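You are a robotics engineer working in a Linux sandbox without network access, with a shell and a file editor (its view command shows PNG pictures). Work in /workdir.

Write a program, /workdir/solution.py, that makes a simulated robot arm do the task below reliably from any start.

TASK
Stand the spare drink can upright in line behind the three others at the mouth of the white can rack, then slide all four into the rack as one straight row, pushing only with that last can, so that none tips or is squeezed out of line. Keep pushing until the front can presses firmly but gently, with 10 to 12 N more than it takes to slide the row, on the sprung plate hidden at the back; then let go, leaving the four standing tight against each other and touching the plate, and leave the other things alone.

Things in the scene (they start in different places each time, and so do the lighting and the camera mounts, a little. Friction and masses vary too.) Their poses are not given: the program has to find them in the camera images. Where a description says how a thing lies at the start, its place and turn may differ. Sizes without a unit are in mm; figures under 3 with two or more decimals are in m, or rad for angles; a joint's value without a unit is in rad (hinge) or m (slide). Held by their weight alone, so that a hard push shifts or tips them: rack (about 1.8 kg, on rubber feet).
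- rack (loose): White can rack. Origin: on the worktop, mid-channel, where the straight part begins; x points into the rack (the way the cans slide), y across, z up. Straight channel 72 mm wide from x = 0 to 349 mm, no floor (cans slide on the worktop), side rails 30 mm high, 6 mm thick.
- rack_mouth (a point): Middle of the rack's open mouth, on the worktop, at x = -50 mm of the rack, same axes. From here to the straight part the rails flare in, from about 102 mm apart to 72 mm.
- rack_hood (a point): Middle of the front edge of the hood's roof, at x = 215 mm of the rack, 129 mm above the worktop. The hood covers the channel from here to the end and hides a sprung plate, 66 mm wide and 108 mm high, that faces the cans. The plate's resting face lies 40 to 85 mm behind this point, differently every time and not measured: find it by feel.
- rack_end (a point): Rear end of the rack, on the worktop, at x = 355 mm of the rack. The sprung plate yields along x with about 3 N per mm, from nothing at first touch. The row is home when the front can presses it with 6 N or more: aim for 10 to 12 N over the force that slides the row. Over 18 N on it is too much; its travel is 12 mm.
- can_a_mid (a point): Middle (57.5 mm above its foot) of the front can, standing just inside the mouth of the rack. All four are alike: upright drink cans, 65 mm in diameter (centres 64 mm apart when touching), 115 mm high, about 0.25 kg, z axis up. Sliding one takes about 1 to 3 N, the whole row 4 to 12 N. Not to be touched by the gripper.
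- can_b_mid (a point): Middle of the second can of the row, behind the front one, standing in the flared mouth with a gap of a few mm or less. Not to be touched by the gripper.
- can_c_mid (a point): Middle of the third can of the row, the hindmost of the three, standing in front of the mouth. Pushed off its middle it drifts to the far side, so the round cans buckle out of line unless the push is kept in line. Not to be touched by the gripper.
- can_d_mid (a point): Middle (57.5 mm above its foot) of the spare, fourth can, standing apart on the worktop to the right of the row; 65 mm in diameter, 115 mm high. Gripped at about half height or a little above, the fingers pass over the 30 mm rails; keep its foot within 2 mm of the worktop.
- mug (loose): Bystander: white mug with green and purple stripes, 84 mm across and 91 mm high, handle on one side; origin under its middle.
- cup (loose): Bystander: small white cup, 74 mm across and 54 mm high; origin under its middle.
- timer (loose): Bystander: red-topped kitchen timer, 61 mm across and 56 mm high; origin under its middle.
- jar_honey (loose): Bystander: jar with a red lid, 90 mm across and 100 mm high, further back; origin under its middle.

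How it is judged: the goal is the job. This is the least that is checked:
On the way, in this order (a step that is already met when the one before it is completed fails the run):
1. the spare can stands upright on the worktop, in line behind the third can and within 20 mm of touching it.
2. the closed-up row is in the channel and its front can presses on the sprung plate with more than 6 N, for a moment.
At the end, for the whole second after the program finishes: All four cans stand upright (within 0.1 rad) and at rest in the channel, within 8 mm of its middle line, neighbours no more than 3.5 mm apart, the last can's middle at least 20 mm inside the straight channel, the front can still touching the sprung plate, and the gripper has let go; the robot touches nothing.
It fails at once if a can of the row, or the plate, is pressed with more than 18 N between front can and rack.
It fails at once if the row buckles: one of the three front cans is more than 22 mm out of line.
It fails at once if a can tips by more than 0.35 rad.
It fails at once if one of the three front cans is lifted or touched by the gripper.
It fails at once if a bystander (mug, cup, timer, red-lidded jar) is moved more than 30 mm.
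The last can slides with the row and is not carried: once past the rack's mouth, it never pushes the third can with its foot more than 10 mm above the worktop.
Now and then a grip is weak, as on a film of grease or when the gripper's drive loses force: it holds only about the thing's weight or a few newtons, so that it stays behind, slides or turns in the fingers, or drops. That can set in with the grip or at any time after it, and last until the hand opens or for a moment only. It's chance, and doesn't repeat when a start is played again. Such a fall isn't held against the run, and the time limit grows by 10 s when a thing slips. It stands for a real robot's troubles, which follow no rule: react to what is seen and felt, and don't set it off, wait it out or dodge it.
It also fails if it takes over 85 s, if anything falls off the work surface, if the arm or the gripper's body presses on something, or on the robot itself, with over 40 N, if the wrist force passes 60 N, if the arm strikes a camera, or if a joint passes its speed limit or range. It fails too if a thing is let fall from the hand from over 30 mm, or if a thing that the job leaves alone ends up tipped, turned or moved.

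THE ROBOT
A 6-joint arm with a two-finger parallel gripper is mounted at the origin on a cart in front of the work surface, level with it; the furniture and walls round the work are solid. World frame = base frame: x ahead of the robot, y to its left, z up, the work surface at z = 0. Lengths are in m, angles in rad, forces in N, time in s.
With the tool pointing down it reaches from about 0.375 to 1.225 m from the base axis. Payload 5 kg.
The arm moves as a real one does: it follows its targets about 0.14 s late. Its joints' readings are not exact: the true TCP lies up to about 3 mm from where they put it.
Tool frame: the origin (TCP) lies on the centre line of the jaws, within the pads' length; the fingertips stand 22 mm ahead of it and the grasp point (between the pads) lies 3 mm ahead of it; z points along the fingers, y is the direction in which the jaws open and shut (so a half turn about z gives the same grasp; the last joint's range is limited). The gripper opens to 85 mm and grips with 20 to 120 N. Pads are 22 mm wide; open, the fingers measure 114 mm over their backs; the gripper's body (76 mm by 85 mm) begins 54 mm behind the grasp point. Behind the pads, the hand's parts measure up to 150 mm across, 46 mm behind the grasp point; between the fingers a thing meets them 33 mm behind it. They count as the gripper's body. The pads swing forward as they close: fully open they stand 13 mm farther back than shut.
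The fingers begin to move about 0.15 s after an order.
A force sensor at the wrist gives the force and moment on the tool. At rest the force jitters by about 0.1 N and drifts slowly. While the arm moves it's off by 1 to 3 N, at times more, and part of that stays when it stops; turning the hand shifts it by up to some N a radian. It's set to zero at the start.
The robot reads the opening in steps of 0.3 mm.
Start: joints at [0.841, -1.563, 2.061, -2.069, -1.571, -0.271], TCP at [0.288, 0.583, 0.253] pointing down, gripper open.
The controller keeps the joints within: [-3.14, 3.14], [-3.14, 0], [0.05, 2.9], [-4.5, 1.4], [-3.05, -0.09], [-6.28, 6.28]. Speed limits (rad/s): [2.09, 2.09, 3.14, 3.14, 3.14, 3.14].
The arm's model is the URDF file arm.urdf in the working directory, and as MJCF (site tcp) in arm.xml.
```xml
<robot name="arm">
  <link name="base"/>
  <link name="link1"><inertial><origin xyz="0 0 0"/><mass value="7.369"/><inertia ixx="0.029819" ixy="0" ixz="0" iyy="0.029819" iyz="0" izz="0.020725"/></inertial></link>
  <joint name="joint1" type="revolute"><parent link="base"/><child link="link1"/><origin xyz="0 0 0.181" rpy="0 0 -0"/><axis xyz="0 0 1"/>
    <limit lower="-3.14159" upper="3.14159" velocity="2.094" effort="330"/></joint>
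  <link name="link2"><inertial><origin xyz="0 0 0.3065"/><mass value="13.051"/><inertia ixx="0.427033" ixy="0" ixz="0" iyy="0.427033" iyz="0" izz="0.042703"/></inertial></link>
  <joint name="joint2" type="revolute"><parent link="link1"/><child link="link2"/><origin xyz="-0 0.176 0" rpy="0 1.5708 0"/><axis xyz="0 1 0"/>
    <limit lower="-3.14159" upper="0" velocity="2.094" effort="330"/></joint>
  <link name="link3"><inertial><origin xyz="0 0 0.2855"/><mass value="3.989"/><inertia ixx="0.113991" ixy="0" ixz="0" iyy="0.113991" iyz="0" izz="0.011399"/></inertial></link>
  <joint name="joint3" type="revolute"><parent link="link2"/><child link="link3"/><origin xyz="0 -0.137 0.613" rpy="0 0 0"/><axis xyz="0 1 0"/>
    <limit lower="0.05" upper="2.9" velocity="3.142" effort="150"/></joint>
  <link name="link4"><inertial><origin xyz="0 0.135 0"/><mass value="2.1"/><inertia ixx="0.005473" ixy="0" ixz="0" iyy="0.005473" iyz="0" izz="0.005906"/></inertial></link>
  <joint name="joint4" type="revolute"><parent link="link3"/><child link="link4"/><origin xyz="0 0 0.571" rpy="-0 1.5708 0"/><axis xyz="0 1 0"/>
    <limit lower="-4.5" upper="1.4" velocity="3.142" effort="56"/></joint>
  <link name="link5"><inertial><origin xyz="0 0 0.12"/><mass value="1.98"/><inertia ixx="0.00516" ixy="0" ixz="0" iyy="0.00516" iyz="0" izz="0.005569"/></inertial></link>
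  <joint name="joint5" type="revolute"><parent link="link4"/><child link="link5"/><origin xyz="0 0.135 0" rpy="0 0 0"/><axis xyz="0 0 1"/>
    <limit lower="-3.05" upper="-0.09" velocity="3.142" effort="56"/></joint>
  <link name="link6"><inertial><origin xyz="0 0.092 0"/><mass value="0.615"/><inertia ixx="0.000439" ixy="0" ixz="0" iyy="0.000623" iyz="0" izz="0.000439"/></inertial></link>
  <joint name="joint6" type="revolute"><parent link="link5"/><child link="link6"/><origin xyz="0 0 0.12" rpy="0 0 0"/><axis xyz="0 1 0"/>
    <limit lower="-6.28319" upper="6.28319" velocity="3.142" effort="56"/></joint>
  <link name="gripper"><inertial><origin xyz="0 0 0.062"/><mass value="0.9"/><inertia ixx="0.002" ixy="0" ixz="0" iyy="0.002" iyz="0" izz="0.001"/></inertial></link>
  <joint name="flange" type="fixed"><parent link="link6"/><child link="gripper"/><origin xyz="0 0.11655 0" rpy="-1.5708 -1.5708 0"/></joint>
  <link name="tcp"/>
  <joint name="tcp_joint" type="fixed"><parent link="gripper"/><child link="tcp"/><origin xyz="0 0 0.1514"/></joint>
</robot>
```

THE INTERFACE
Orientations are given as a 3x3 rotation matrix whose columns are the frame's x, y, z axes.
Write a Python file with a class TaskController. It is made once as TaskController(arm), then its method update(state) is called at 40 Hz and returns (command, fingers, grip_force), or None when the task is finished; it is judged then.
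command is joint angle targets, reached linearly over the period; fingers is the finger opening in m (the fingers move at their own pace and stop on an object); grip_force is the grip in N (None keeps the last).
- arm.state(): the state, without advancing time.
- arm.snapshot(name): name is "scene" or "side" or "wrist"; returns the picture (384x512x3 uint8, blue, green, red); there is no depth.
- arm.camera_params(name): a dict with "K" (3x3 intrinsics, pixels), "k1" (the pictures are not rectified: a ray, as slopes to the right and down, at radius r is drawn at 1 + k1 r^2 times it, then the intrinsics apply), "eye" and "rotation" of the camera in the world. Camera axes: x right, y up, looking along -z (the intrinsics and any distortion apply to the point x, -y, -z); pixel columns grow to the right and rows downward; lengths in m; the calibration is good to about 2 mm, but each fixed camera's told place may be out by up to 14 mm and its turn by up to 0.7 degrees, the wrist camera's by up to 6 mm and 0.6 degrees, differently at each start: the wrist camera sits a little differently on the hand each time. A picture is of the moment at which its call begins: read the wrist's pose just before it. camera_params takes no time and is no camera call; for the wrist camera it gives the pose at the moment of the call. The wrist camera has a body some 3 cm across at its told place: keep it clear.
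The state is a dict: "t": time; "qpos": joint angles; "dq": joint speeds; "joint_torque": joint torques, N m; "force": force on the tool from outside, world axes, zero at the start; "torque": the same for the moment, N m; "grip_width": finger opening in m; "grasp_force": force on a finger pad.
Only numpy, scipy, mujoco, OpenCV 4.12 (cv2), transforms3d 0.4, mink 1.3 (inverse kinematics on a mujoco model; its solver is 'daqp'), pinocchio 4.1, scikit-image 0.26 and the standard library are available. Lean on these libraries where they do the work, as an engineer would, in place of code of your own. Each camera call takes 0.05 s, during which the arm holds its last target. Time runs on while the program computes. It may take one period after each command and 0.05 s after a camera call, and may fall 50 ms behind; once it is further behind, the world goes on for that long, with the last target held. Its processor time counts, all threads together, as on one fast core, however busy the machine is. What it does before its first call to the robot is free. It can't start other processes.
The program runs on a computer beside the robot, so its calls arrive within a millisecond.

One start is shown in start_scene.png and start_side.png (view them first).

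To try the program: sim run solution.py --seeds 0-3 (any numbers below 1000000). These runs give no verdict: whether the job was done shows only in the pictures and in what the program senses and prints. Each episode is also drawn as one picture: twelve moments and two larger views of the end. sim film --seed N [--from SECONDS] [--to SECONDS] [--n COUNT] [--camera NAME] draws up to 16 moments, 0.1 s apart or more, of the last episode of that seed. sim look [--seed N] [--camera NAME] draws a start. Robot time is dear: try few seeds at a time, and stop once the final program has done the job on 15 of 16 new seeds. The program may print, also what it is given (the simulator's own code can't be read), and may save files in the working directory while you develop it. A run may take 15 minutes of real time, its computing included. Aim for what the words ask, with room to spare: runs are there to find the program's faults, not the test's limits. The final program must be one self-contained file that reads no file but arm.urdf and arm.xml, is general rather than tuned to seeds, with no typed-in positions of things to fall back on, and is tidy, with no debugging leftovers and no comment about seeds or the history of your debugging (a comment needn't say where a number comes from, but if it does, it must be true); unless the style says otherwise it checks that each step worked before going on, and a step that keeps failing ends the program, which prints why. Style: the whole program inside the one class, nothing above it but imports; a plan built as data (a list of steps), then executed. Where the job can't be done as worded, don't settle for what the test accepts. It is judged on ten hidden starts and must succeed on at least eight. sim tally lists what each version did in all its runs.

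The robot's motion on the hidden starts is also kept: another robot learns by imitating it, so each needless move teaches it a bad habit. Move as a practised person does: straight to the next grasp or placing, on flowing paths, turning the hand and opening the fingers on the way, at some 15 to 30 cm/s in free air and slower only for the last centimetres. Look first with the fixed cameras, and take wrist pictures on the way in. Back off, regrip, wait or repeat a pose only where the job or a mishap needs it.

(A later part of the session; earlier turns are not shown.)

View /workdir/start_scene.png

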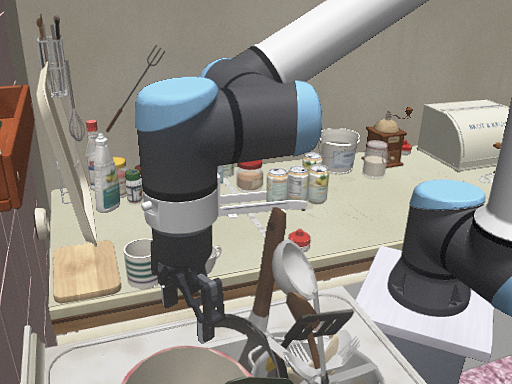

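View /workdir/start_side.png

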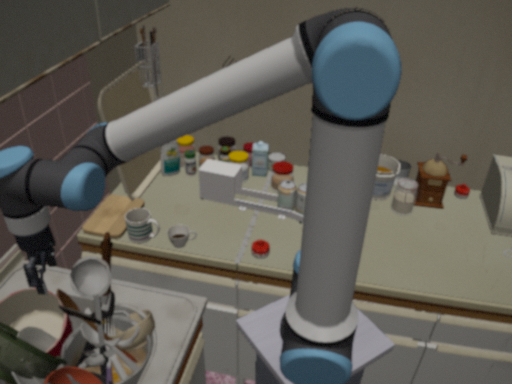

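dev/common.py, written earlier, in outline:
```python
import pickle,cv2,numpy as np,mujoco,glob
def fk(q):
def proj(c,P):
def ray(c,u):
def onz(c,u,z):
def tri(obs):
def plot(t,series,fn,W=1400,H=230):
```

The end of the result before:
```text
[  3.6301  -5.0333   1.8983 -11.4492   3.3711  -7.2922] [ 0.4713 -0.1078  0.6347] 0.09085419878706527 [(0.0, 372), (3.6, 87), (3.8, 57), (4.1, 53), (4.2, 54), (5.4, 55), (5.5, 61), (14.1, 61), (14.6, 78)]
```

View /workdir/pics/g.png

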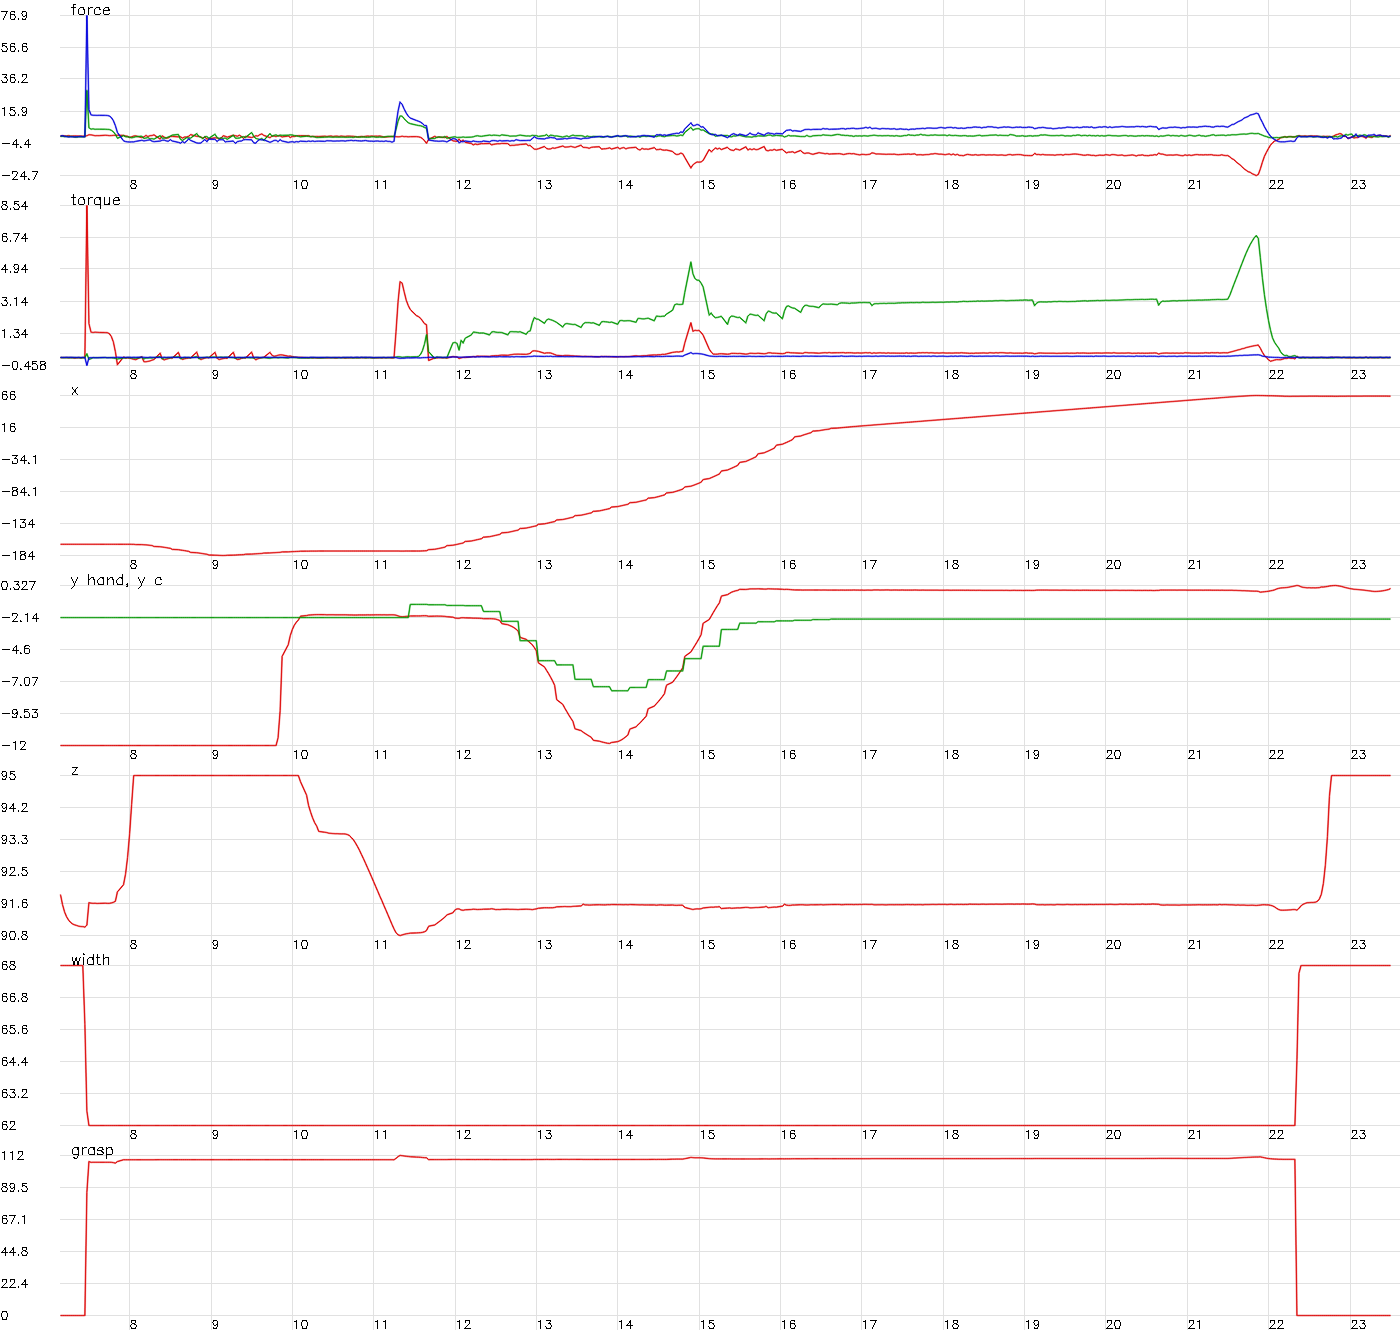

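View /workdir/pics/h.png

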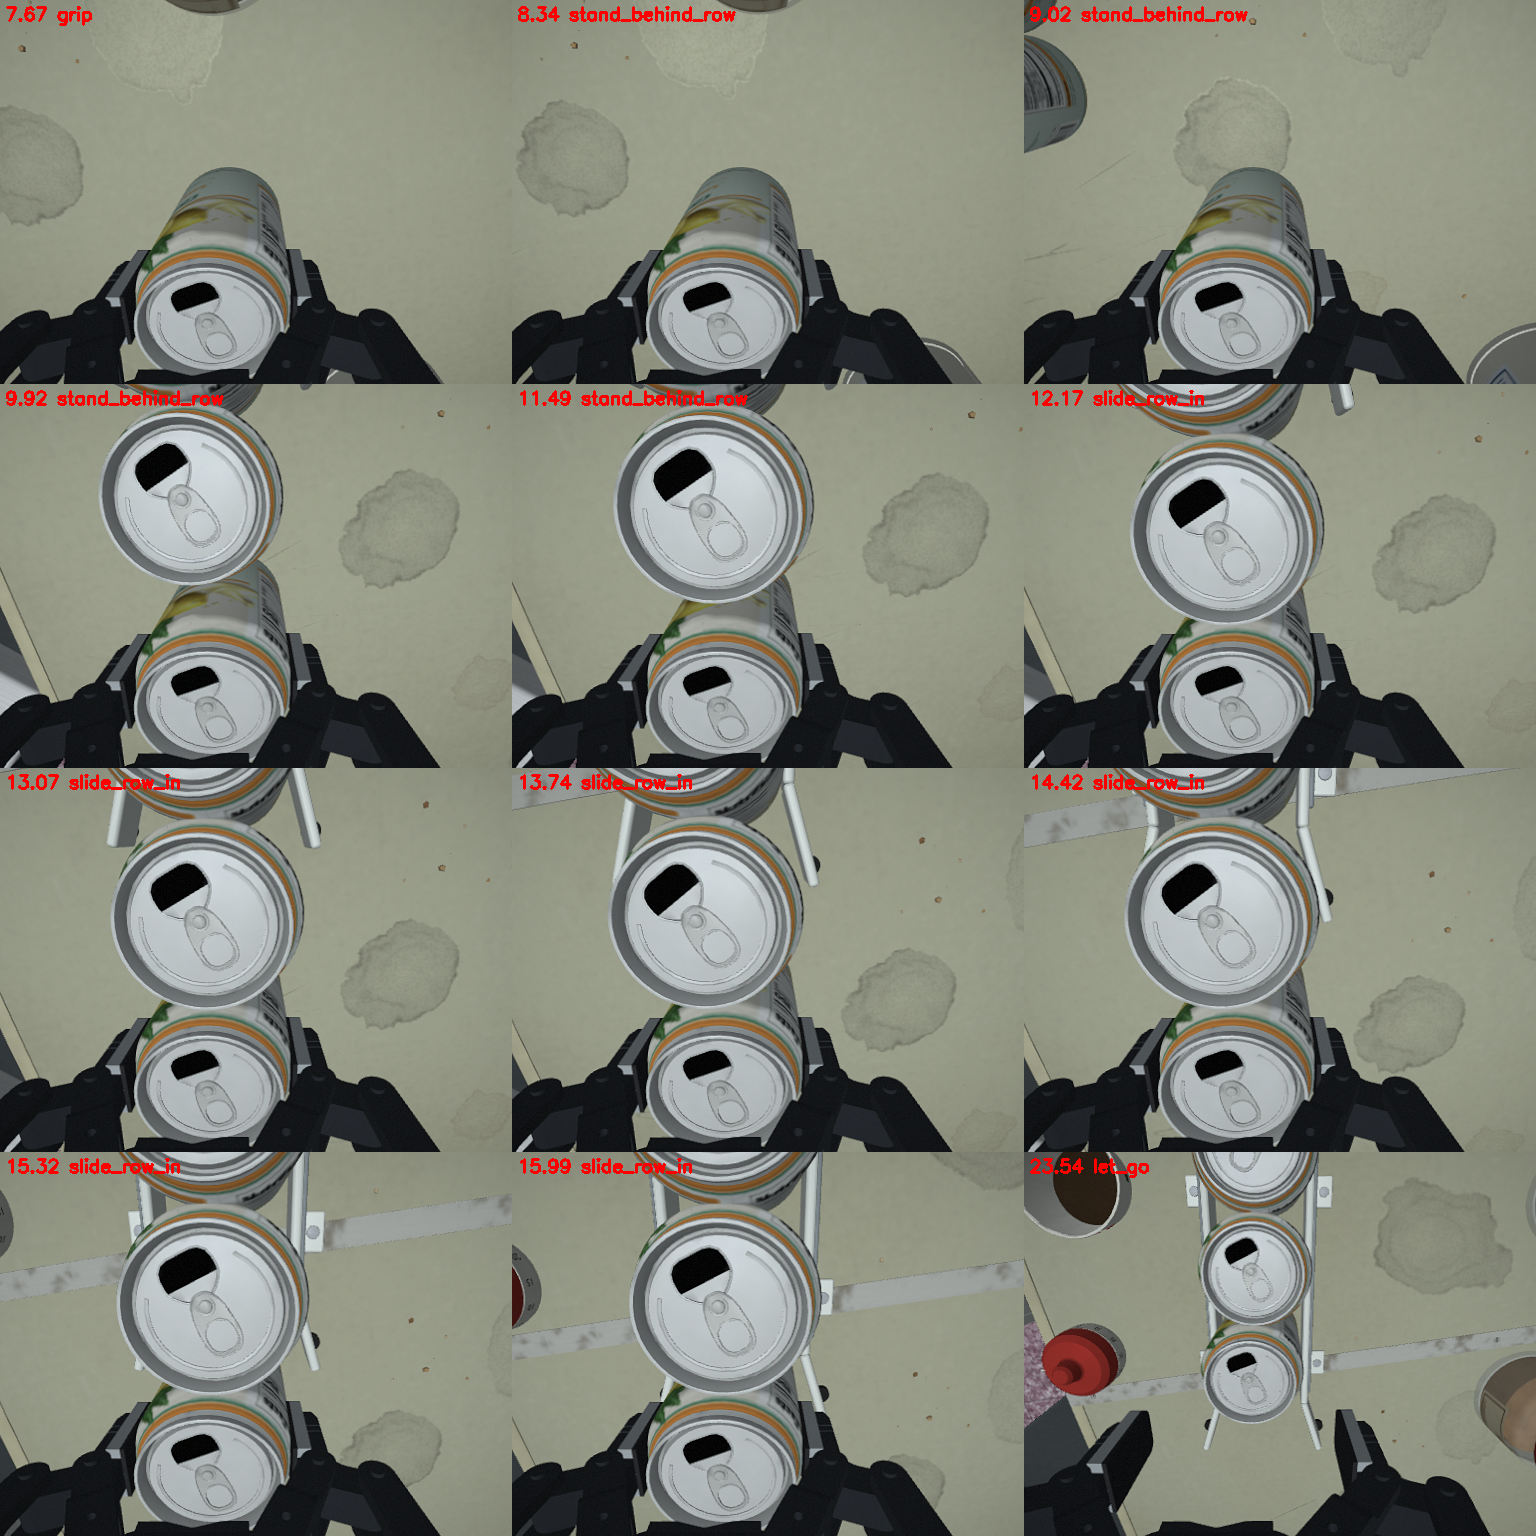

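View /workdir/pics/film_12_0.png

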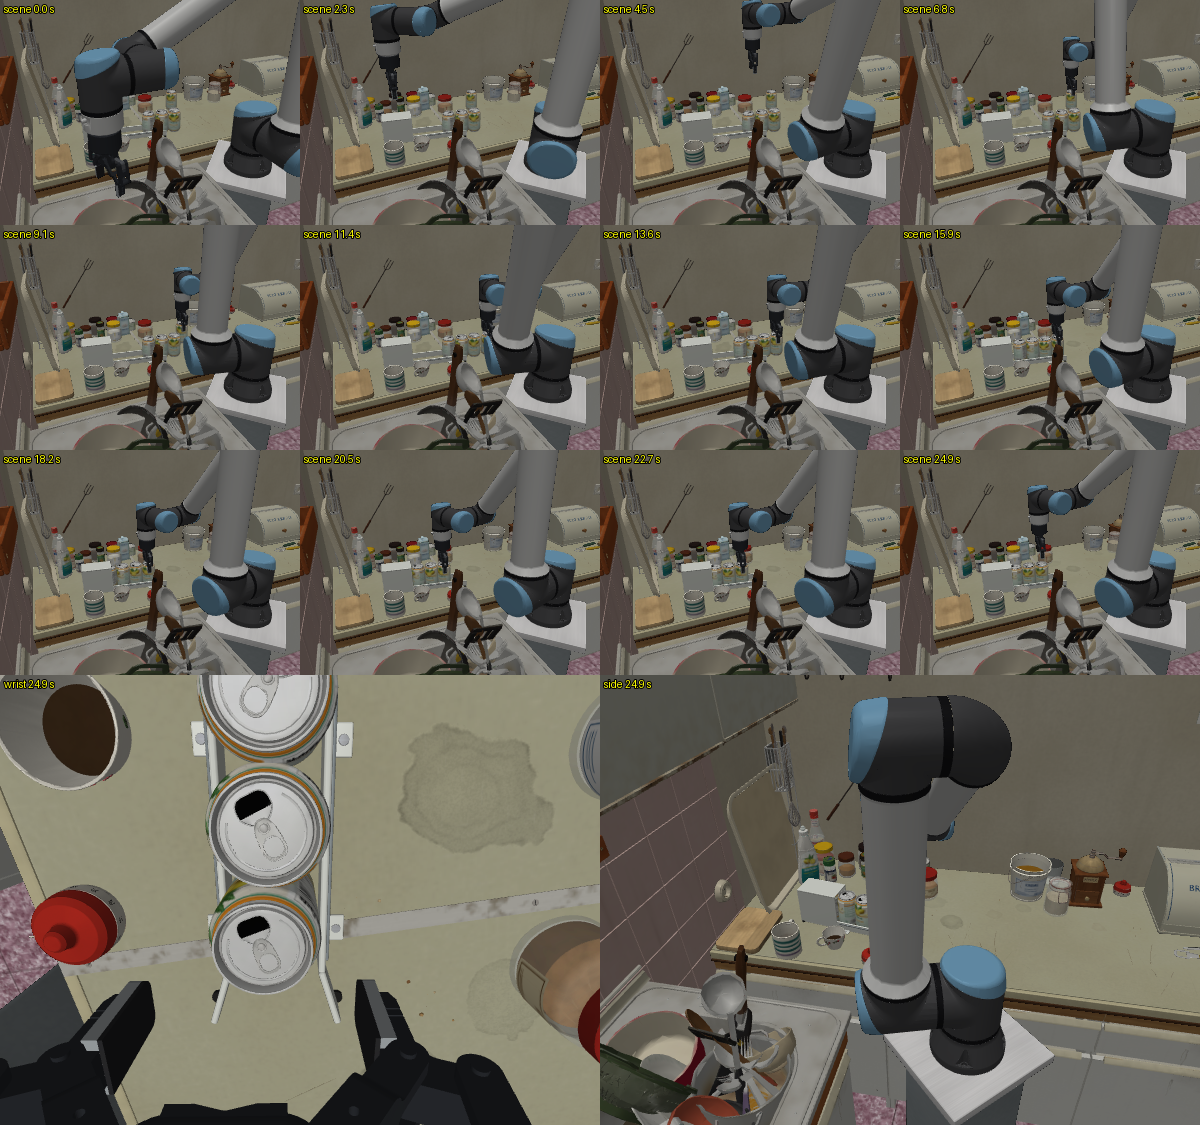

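```bash
cd /workdir; cat > dev/tab.py <<'E'
from common import *
import sys
D=pickle.load(open(f'data/r_{sys.argv[1]}.pkl','rb'));rk=D['rack'];c,s=np.cos(rk[2]),np.sin(rk[2]);R=np.array([[c,-s,0],[s,c,0],[0,0,1]]);o=np.r_[rk[:2],0]
np.set_printoptions(precision=2,floatmode='fixed')
for l in [l for l in D['L'] if float(sys.argv[2])<=l['t']<=float(sys.argv[3])][::int(sys.argv[4]) if len(sys.argv)>4 else 1]:
    print(f"{l['t']:.3f}",(l['hand'][:3]-o)@R*1e3,(l['lead'][:3]-o)@R*1e3,l['force']@R,l['torque']@R,round(l['grip_width']*1e3,1),round(l['grasp_force']))
E
python dev/tab.py 3244 21.35 22.4; echo; python dev/tab.py 3244 7.1 7.6; echo;python dev/tab.py 3244 11.1 11.45; python dev/an.py 1281
```

View /workdir/pics/g.png

```text
21.367 [62.12 -0.04 91.59] [64.84  0.00 91.65] [-11.95   0.80   6.54] [0.26 3.25 0.05] 62.0 110
21.392 [62.37 -0.04 91.60] [65.09  0.00 91.65] [-11.92   0.84   6.37] [0.24 3.25 0.06] 62.0 110
21.417 [62.62 -0.04 91.59] [65.34  0.00 91.65] [-11.62   0.90   6.55] [0.25 3.25 0.06] 62.0 110
21.442 [62.87 -0.04 91.60] [65.59  0.00 91.65] [-11.94   0.92   6.48] [0.26 3.25 0.06] 62.0 110
21.467 [63.12 -0.04 91.60] [65.84  0.00 91.65] [-12.08   0.63   6.15] [0.25 3.26 0.06] 62.0 110
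21.492 [63.36 -0.04 91.59] [66.09  0.00 91.65] [-12.09   0.95   6.03] [0.25 3.27 0.07] 62.0 110
21.517 [63.61 -0.04 91.59] [66.34  0.00 91.65] [-12.91   0.89   6.73] [0.29 3.49 0.07] 62.0 110
21.542 [63.84 -0.04 91.59] [66.59  0.00 91.65] [-14.00   1.14   7.56] [0.32 3.80 0.07] 62.0 110
21.567 [64.05 -0.05 91.59] [66.84  0.00 91.65] [-14.59   1.12   7.81] [0.35 4.10 0.08] 62.0 110
21.592 [64.27 -0.05 91.58] [67.09  0.00 91.65] [-16.03   1.08   8.61] [0.38 4.40 0.09] 62.0 110
21.617 [64.48 -0.06 91.59] [67.14  0.00 91.65] [-17.02   1.24   9.36] [0.42 4.69 0.09] 62.0 110
21.642 [64.69 -0.07 91.58] [67.19  0.00 91.65] [-17.99   1.45   9.97] [0.44 5.00 0.11] 62.0 110
21.667 [64.90 -0.08 91.58] [67.24  0.00 91.65] [-19.12   1.52  10.59] [0.48 5.28 0.10] 62.0 110
21.692 [65.11 -0.08 91.58] [67.29  0.00 91.65] [-20.52   1.64  11.66] [0.50 5.58 0.12] 62.0 110
21.717 [65.30 -0.08 91.58] [67.34  0.00 91.65] [-21.38   1.49  12.22] [0.55 5.85 0.12] 62.0 111
21.742 [65.49 -0.09 91.58] [67.39  0.00 91.65] [-22.29   1.69  12.76] [0.57 6.11 0.12] 62.0 111
21.767 [65.65 -0.10 91.58] [67.44  0.00 91.65] [-22.73   1.97  13.61] [0.60 6.34 0.13] 62.0 111
21.792 [65.79 -0.10 91.58] [67.49  0.00 91.65] [-23.59   2.07  13.94] [0.63 6.54 0.13] 62.0 111
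21.817 [65.90 -0.11 91.58] [65.78 -0.09 91.65] [-24.13   1.84  14.34] [0.65 6.72 0.14] 62.0 111
21.842 [66.00 -0.11 91.57] [65.65 -0.07 91.65] [-24.72   1.84  14.79] [0.67 6.85 0.14] 62.0 111
21.867 [66.04 -0.13 91.58] [65.53 -0.06 91.65] [-24.11   1.93  14.48] [0.69 6.68 0.14] 62.0 111
21.892 [65.92 -0.18 91.58] [65.40 -0.05 91.65] [-20.60   1.38  11.47] [0.51 5.62 0.12] 62.0 111
21.917 [65.84 -0.17 91.59] [65.28 -0.04 91.65] [-16.32   0.85   9.03] [0.28 4.48 0.07] 62.0 111
21.942 [65.77 -0.16 91.59] [65.15 -0.03 91.65] [-12.64   0.31   6.29] [0.11 3.53 0.05] 62.0 110
21.967 [65.70 -0.14 91.59] [65.03 -0.02 91.65] [-9.99  0.01  3.98] [-0.02  2.75  0.03] 62.0 110
21.992 [65.64 -0.12 91.59] [64.90 -0.02 91.65] [-7.63 -0.52  2.03] [-0.13  2.09  0.01] 62.0 110
22.017 [65.56 -0.09 91.58] [64.78 -0.01 91.65] [-5.46 -0.71  0.19] [-0.22  1.53  0.01] 62.0 110
22.042 [65.49 -0.06 91.56] [64.65 -0.01 91.65] [-4.00 -0.63 -1.02] [-0.19  1.10  0.00] 62.0 109
22.067 [65.40 -0.01 91.54] [64.53 -0.01 91.65] [-2.88 -0.73 -1.86] [-0.15  0.84 -0.00] 62.0 109
22.092 [65.29  0.05 91.50] [64.40 -0.01 91.65] [-2.46 -0.63 -2.63] [-0.13  0.68 -0.00] 62.0 109
22.117 [65.17  0.10 91.47] [64.28 -0.01 91.65] [-1.79 -0.79 -3.20] [-0.13  0.53 -0.01] 62.0 109
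22.142 [65.07  0.13 91.45] [64.15 -0.00 91.65] [-0.81 -0.62 -3.34] [-0.13  0.31 -0.02] 62.0 109
22.167 [64.97  0.15 91.45] [64.97  0.15 91.65] [-0.52 -0.35 -3.33] [-0.10  0.17 -0.02] 62.0 109
22.192 [64.86  0.16 91.45] [64.97  0.15 91.65] [-0.08 -0.27 -3.34] [-0.06  0.10 -0.01] 62.0 109
22.217 [64.77  0.17 91.45] [64.97  0.15 91.65] [-0.33 -0.43 -3.13] [-0.06  0.11 -0.00] 62.0 109
22.242 [64.74  0.19 91.46] [64.97  0.15 91.65] [-0.13 -0.11 -2.98] [-0.03  0.05 -0.00] 62.0 109
22.267 [64.75  0.23 91.46] [64.97  0.15 91.65] [-0.01 -0.15 -2.87] [-0.05  0.04 -0.00] 62.0 109
22.292 [64.78  0.26 91.46] [64.97  0.15 91.65] [-0.20 -0.28 -3.12] [-0.05  0.07 -0.01] 62.0 109
22.317 [64.80  0.29 91.47] [64.97  0.15 91.65] [-0.15 -0.22 -2.96] [-0.08  0.09 -0.01] 62.0 109
22.342 [64.81  0.32 91.45] [64.97  0.15 91.65] [ 0.09  0.29 -0.72] [ 0.04  0.03 -0.00] 64.4 0
22.367 [64.86  0.30 91.50] [64.97  0.15 91.65] [0.54 0.32 0.09] [-0.01 -0.02 -0.01] 67.7 0
22.392 [64.91  0.23 91.57] [64.97  0.15 91.65] [ 0.30  0.04 -0.18] [-0.03 -0.03  0.00] 71.3 0

7.117 [-166.71 -262.75   92.23] [-166.70 -262.87   91.00] [0.24 0.25 0.03] [-0.02 -0.02  0.00] 84.9 0
7.142 [-166.70 -262.76   91.86] [-166.70 -262.87   91.00] [0.30 0.12 0.40] [-0.02 -0.01 -0.00] 84.9 0
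7.167 [-166.70 -262.77   91.60] [-166.70 -262.87   91.00] [0.49 0.13 0.50] [-0.01 -0.02 -0.01] 84.9 0
7.192 [-166.70 -262.78   91.40] [-166.70 -262.87   91.00] [ 0.39 -0.10  0.18] [-0.02 -0.02 -0.00] 84.9 0
7.217 [-166.70 -262.80   91.28] [-166.70 -262.87   91.00] [ 0.33  0.09 -0.11] [-0.01 -0.02  0.00] 84.9 0
7.242 [-166.70 -262.81   91.19] [-166.70 -262.87   91.00] [ 0.57 -0.11 -0.25] [-0.03 -0.02  0.00] 84.9 0
7.267 [-166.70 -262.82   91.12] [-166.70 -262.87   91.00] [ 0.28  0.05 -0.19] [-0.02 -0.02  0.00] 84.9 0
7.292 [-166.70 -262.84   91.09] [-166.70 -262.87   91.00] [ 0.33 -0.05 -0.20] [-0.02 -0.02 -0.00] 84.9 0
7.317 [-166.69 -262.84   91.06] [-166.70 -262.87   91.00] [ 0.38 -0.34 -0.27] [-0.04 -0.02 -0.01] 82.7 0
7.342 [-166.70 -262.86   91.05] [-166.70 -262.87   91.00] [ 0.35 -0.40 -0.12] [-0.02 -0.02 -0.01] 79.4 0
7.367 [-166.70 -262.85   91.03] [-166.70 -262.87   91.00] [ 0.36 -0.15 -0.13] [-0.02 -0.02 -0.00] 76.2 0
7.392 [-166.69 -262.86   91.02] [-166.70 -262.87   91.00] [ 0.30 -0.25  0.06] [-0.03 -0.03 -0.01] 72.9 0
7.417 [-166.70 -262.86   91.02] [-166.70 -262.87   91.00] [ 0.23 -0.14 -0.17] [-0.02 -0.03 -0.00] 69.3 0
7.442 [-166.70 -262.86   91.01] [-166.70 -262.87   91.00] [ 0.26 -0.18 -0.12] [-0.02 -0.02 -0.01] 65.8 0
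7.467 [-166.71 -262.88   91.05] [-166.70 -262.87   91.00] [ 0.53 29.42 76.90] [ 8.54  0.20 -0.46] 62.5 86
7.492 [-166.69 -263.32   91.65] [-166.70 -262.87   91.00] [ 1.12  5.56 17.14] [ 1.90 -0.11 -0.02] 62.0 108
7.517 [-166.69 -263.31   91.64] [-166.70 -262.87   91.00] [ 1.06  4.77 13.76] [ 1.42 -0.08 -0.02] 62.0 107
7.542 [-166.69 -263.31   91.63] [-166.70 -262.87   91.00] [ 0.82  4.86 13.54] [ 1.40 -0.02 -0.02] 62.0 107
7.567 [-166.69 -263.31   91.63] [-166.70 -262.87   91.00] [ 0.56  4.65 13.50] [ 1.41 -0.02 -0.02] 62.0 107
7.592 [-166.68 -263.30   91.63] [-166.70 -262.87   91.00] [ 0.58  4.67 13.43] [ 1.41 -0.02 -0.02] 62.0 107

11.117 [-177.28   -1.94   91.58] [-177.30   -2.14   90.75] [-0.28 -0.30 -3.07] [-0.02 -0.01 -0.00] 62.0 109
11.142 [-177.28   -1.94   91.45] [-177.30   -2.14   90.63] [-0.29 -0.07 -2.79] [-0.03 -0.02 -0.01] 62.0 109
11.167 [-177.28   -1.94   91.33] [-177.30   -2.14   90.50] [-0.18  0.09 -3.07] [-0.02 -0.02 -0.00] 62.0 109
11.192 [-177.28   -1.93   91.20] [-177.30   -2.14   90.38] [-0.04  0.07 -3.09] [-0.02 -0.01 -0.01] 62.0 109
11.217 [-177.28   -1.93   91.08] [-177.30   -2.14   90.25] [-0.07  0.13 -3.49] [-0.04 -0.01  0.00] 62.0 109
11.242 [-177.28   -1.94   90.96] [-177.30   -2.14   90.13] [ 0.07 -0.12 -3.13] [-0.03 -0.01 -0.00] 62.0 109
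11.267 [-177.29   -1.96   90.85] [-177.30   -2.14   90.85] [-0.09  4.51  7.15] [ 1.44  0.02 -0.02] 62.0 110
11.292 [-177.30   -2.02   90.80] [-177.30   -2.14   90.85] [-0.18  9.71 16.14] [ 3.13  0.03 -0.04] 62.0 111
11.317 [-177.31   -2.06   90.78] [-177.30   -2.14   90.85] [-0.10 13.06 21.95] [ 4.25  0.03 -0.06] 62.0 112
11.342 [-177.31   -2.08   90.80] [-177.30   -2.14   90.85] [ 0.20 12.91 20.43] [ 4.18  0.00 -0.05] 62.0 112
11.367 [-177.31   -2.07   90.81] [-177.30   -2.14   90.85] [-0.04 11.39 17.53] [ 3.69  0.01 -0.05] 62.0 112
11.392 [-177.30   -2.06   90.83] [-177.30   -2.14   90.85] [-0.02  9.90 15.00] [ 3.22  0.02 -0.04] 62.0 111
11.417 [-177.30   -2.04   90.83] [-177.30   -2.14   90.85] [-0.18  8.80 13.02] [ 2.91  0.03 -0.03] 62.0 111
11.442 [-177.29   -2.02   90.84] [-175.80   -2.19   91.09] [-0.08  8.19 11.73] [ 2.69  0.02 -0.03] 62.0 111
[ 3.1622  1.8137  1.7499 -3.898  -2.4719 -7.7249] [ 0.4831 -0.2181  0.9324] 0.09112922827348902 [(0.0, 358), (3.5, 60), (3.8, 66), (4.0, 71), (4.8, 56), (5.0, 51), (5.2, 66), (5.3, 86)]
```

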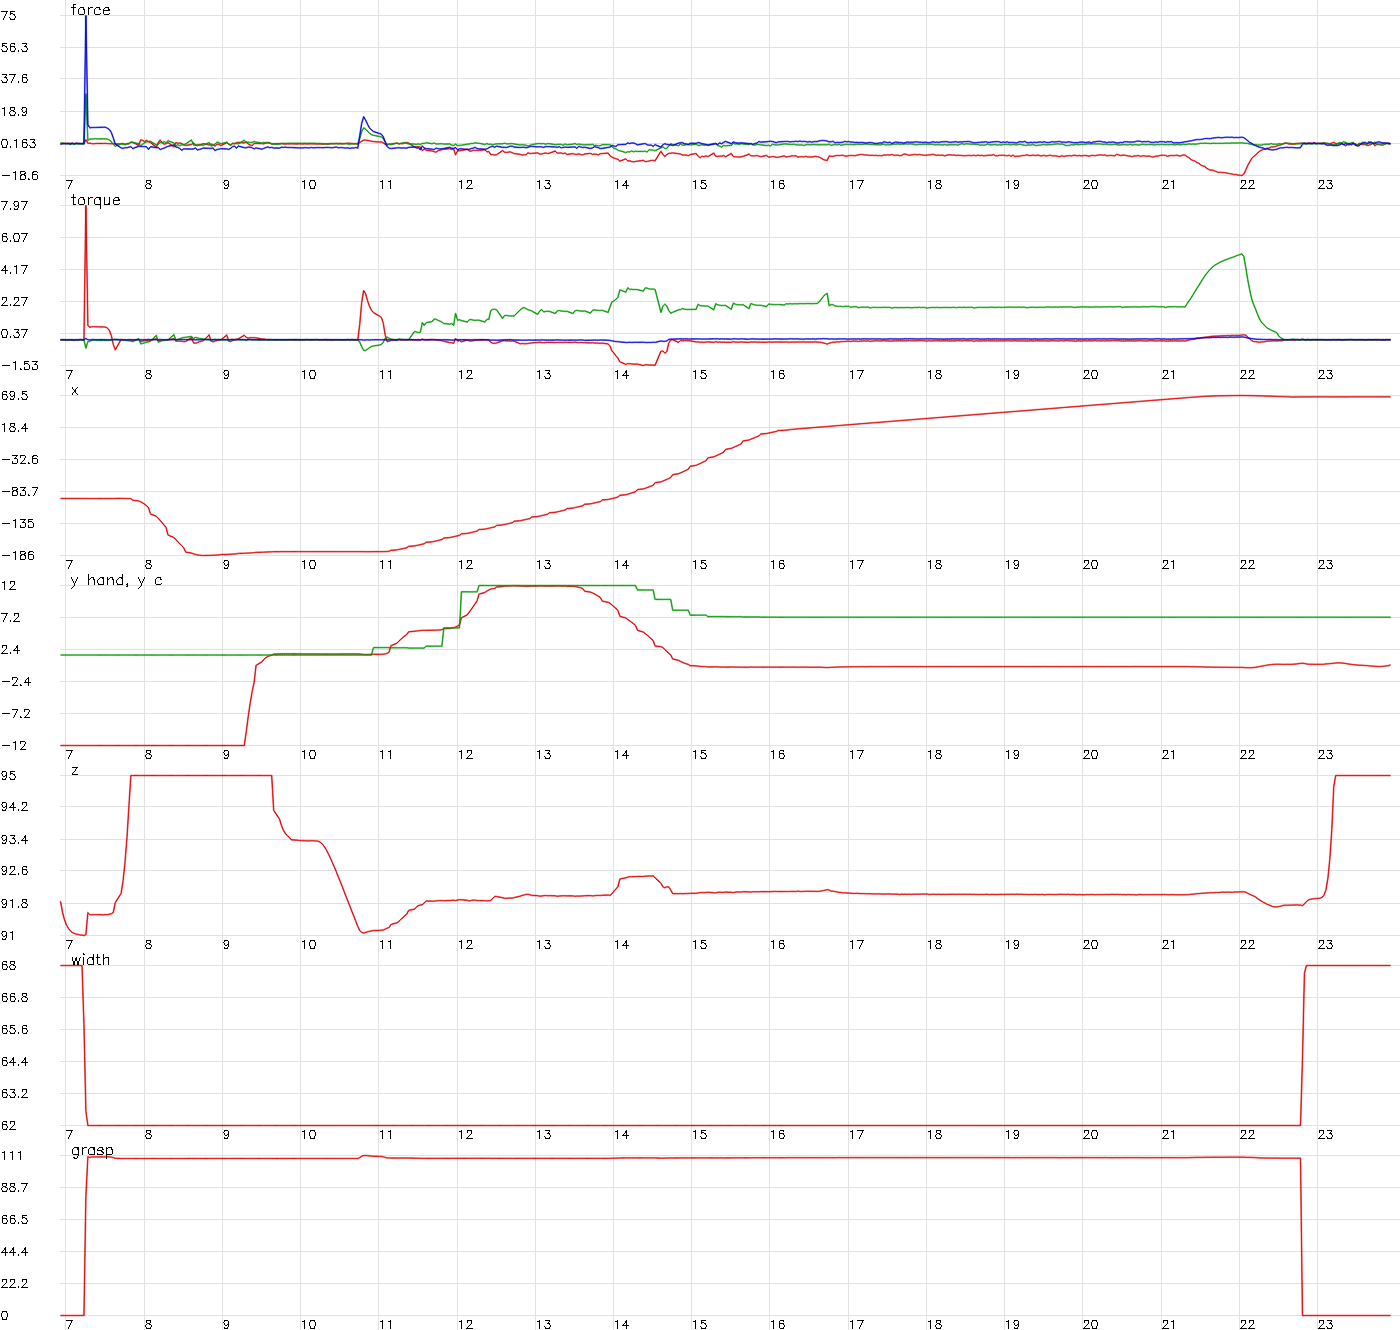

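```bash
cd /workdir; python dev/an.py 1281 11.3 14.9;python dev/tab.py 1281 11.4 12.4; python - <<'E'
import sys;sys.path.insert(0,'dev')
from common import *
D=pickle.load(open('data/r_1281.pkl','rb'));rk=D['rack'];c,s=np.cos(rk[2]),np.sin(rk[2]);R=np.array([[c,-s],[s,c]])
print((D['L'][300]['cans']-rk[:2])@R*1e3)
for t,st,a,r in D['R']:
    if t>10: print(round(t,2),(r[0]-rk[:2])@R*1e3,round(r[1],2), ([v for v in D['V'] if v['t']==t][0]['place'][:2]-rk[:2])@R*1e3)
E
```

View /workdir/pics/h.png

View /workdir/pics/film_12_1.png

```text
[ 3.1622  1.8137  1.7499 -3.898  -2.4719 -7.7249] [ 0.4831 -0.2181  0.9324] 0.09112922827348902 [(0.0, 358), (3.5, 60), (3.8, 66), (4.0, 71), (4.8, 56), (5.0, 51), (5.2, 66), (5.3, 86)]
11.450 [-170.48    5.13   91.66] [-163.94    5.25   91.91] [-1.89 -0.22 -1.88] [-0.01  0.49 -0.00] 62.0 109
11.475 [-169.85    5.17   91.72] [-163.19    5.24   91.91] [-1.78 -0.35 -2.45] [-0.02  0.46 -0.01] 62.0 109
11.500 [-169.18    5.20   91.75] [-162.44    5.24   91.92] [-1.72 -0.10 -2.40] [-0.03  0.43  0.00] 62.0 109
11.525 [-168.45    5.24   91.77] [-161.69    5.24   91.92] [-1.98 -0.41 -3.38] [-0.02  0.45 -0.01] 62.0 109
11.550 [-167.72    5.28   91.78] [-160.94    5.23   91.92] [-4.00  0.22 -1.32] [0.03 1.02 0.00] 62.0 109
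11.575 [-167.02    5.27   91.82] [-159.44    5.23   91.92] [-3.14  0.22 -2.48] [-0.01  0.85 -0.01] 62.0 109
11.600 [-164.75    5.28   91.87] [-157.94    5.46   91.92] [-3.82  0.58 -2.80] [-0.01  1.01 -0.00] 62.0 109
11.675 [-163.98    5.29   91.86] [-157.19    5.52   91.93] [-4.26  0.05 -3.19] [ 0.01  1.08 -0.01] 62.0 109
11.700 [-163.29    5.31   91.86] [-156.44    5.58   91.93] [-4.66  0.40 -3.36] [ 0.00  1.22 -0.01] 62.0 109
11.725 [-162.60    5.30   91.87] [-155.69    5.62   91.93] [-4.88 -0.12 -2.68] [-0.02  1.21 -0.00] 62.0 109
11.750 [-161.87    5.31   91.87] [-154.94    5.66   91.93] [-4.11 -0.15 -2.83] [-0.02  1.15 -0.01] 62.0 109
11.775 [-161.12    5.33   91.88] [-154.19    5.68   91.93] [-3.80  0.01 -3.09] [-0.04  1.10 -0.00] 62.0 109
11.800 [-160.36    5.37   91.88] [-152.69    5.74   91.93] [-3.43  0.00 -2.94] [-0.06  1.05 -0.01] 62.0 109
11.825 [-157.97    5.51   91.87] [-151.19    6.74   91.93] [-3.18 -0.17 -2.78] [-0.09  0.96 -0.00] 62.0 109
11.900 [-157.21    5.55   91.88] [-150.44    7.24   91.93] [-2.89 -0.16 -2.11] [-0.17  0.92 -0.01] 62.0 109
11.925 [-156.52    5.60   91.88] [-149.69    7.74   91.93] [-3.30 -0.72 -2.60] [-0.18  0.96 -0.02] 62.0 109
11.950 [-155.82    5.65   91.89] [-148.94    8.24   91.93] [-3.04 -1.04 -2.69] [-0.21  0.85 -0.02] 62.0 109
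11.975 [-155.08    5.76   91.88] [-148.19    8.74   91.93] [-6.42 -0.25 -2.19] [0.06 1.56 0.01] 62.0 109
12.000 [-154.36    5.90   91.89] [-147.44    9.24   91.93] [-4.16 -1.02 -3.59] [-0.07  1.16 -0.00] 62.0 109
12.025 [-153.62    6.11   91.90] [-145.94   10.24   91.93] [-4.09 -0.95 -2.97] [-0.05  1.18 -0.01] 62.0 109
12.050 [-151.27    7.16   91.90] [-144.44   10.94   91.93] [-3.90 -0.88 -2.98] [-0.12  1.14 -0.00] 62.0 109
12.125 [-150.48    7.60   91.89] [-143.69   11.15   91.93] [-3.18 -0.27 -3.40] [-0.02  1.05 -0.00] 62.0 109
12.150 [-149.79    8.01   91.87] [-142.94   11.32   91.93] [-4.12 -0.17 -3.20] [-0.07  1.18 -0.01] 62.0 109
12.175 [-149.10    8.41   91.88] [-142.19   11.46   91.93] [-4.28  0.15 -2.86] [-0.08  1.20 -0.01] 62.0 109
12.200 [-148.37    8.83   91.89] [-141.44   11.57   91.93] [-3.85  0.19 -2.58] [-0.06  1.16 -0.01] 62.0 109
12.225 [-147.62    9.27   91.89] [-140.69   11.65   91.93] [-3.84  0.55 -2.15] [-0.03  1.15 -0.00] 62.0 109
12.250 [-146.85    9.69   91.88] [-139.19   11.83   91.93] [-3.88  0.38 -2.77] [-0.03  1.16 -0.00] 62.0 109
12.275 [-144.50   10.70   91.88] [-137.69   11.90   91.93] [-3.85  0.26 -3.01] [-0.03  1.15  0.01] 62.0 109
12.350 [-143.72   10.96   91.87] [-136.94   11.92   91.93] [-3.51 -0.40 -3.18] [-0.01  1.06 -0.00] 62.0 109
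12.375 [-143.03   11.17   91.87] [-136.19   11.93   91.93] [-4.73  0.02 -3.02] [-0.01  1.21 -0.01] 62.0 109
12.400 [-142.34   11.32   91.87] [-135.44   11.95   91.93] [-4.50 -0.37 -2.35] [-0.04  1.20 -0.01] 62.0 109
[[  27.5348   -0.0092]
 [ -39.0781   -2.1448]
 [-106.6913    1.5665]
 [ -94.7486 -143.6007]]
10.97 [-105.9968    2.6859] 0.73 [-179.6834    1.676 ]
11.2 [-106.0258    2.6563] 0.75 [-178.6758    2.2849]
11.43 [-105.9917    2.6129] 0.74 [-172.7943    4.7978]
11.65 [-101.3551    2.897 ] 0.74 [-166.2952    5.2753]
11.88 [-94.7178   5.6417] 0.73 [-159.5887    5.4149]
12.1 [-88.5739  11.0477] 0.77 [-152.862    6.39 ]
12.32 [-81.6462  14.1067] 0.75 [-146.0929   10.0752]
12.55 [-75.0179  15.2418] 0.78 [-139.5008   11.6085]
12.78 [-68.1409  15.1888] 0.76 [-132.6756   11.955 ]
13.0 [-61.3564  14.4403] 0.78 [-126.0143   11.8965]
13.22 [-54.5724  14.0243] 0.72 [-119.2446   11.9183]
13.45 [-47.8102  14.0739] 0.77 [-112.4953   11.9163]
13.68 [-41.0999  13.7981] 0.76 [-105.745    11.4311]
13.9 [-34.408   13.1536] 0.77 [-98.9617  10.0424]
14.12 [-27.3624  12.5317] 0.76 [-91.6775   7.9827]
14.35 [-18.8316  11.3309] 0.78 [-82.9958   5.7906]
14.57 [-8.5823  9.9178] 0.76 [-72.5894   3.4689]
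14.8 [3.8212 8.2902] 0.76 [-59.9969   1.425 ]
15.03 [17.1881  7.5553] 0.79 [-46.626    0.0827]
15.25 [30.7058  7.3324] 0.75 [-33.1668  -0.1947]
15.47 [44.1538  7.3182] 0.77 [-19.6705  -0.2329]
15.7 [57.6397  7.2785] 0.77 [-6.1768 -0.2506]
15.93 [69.681   7.2509] 0.77 [ 5.8628 -0.2501]
16.15 [76.3881  7.2397] 0.77 [12.5822 -0.2489]
```

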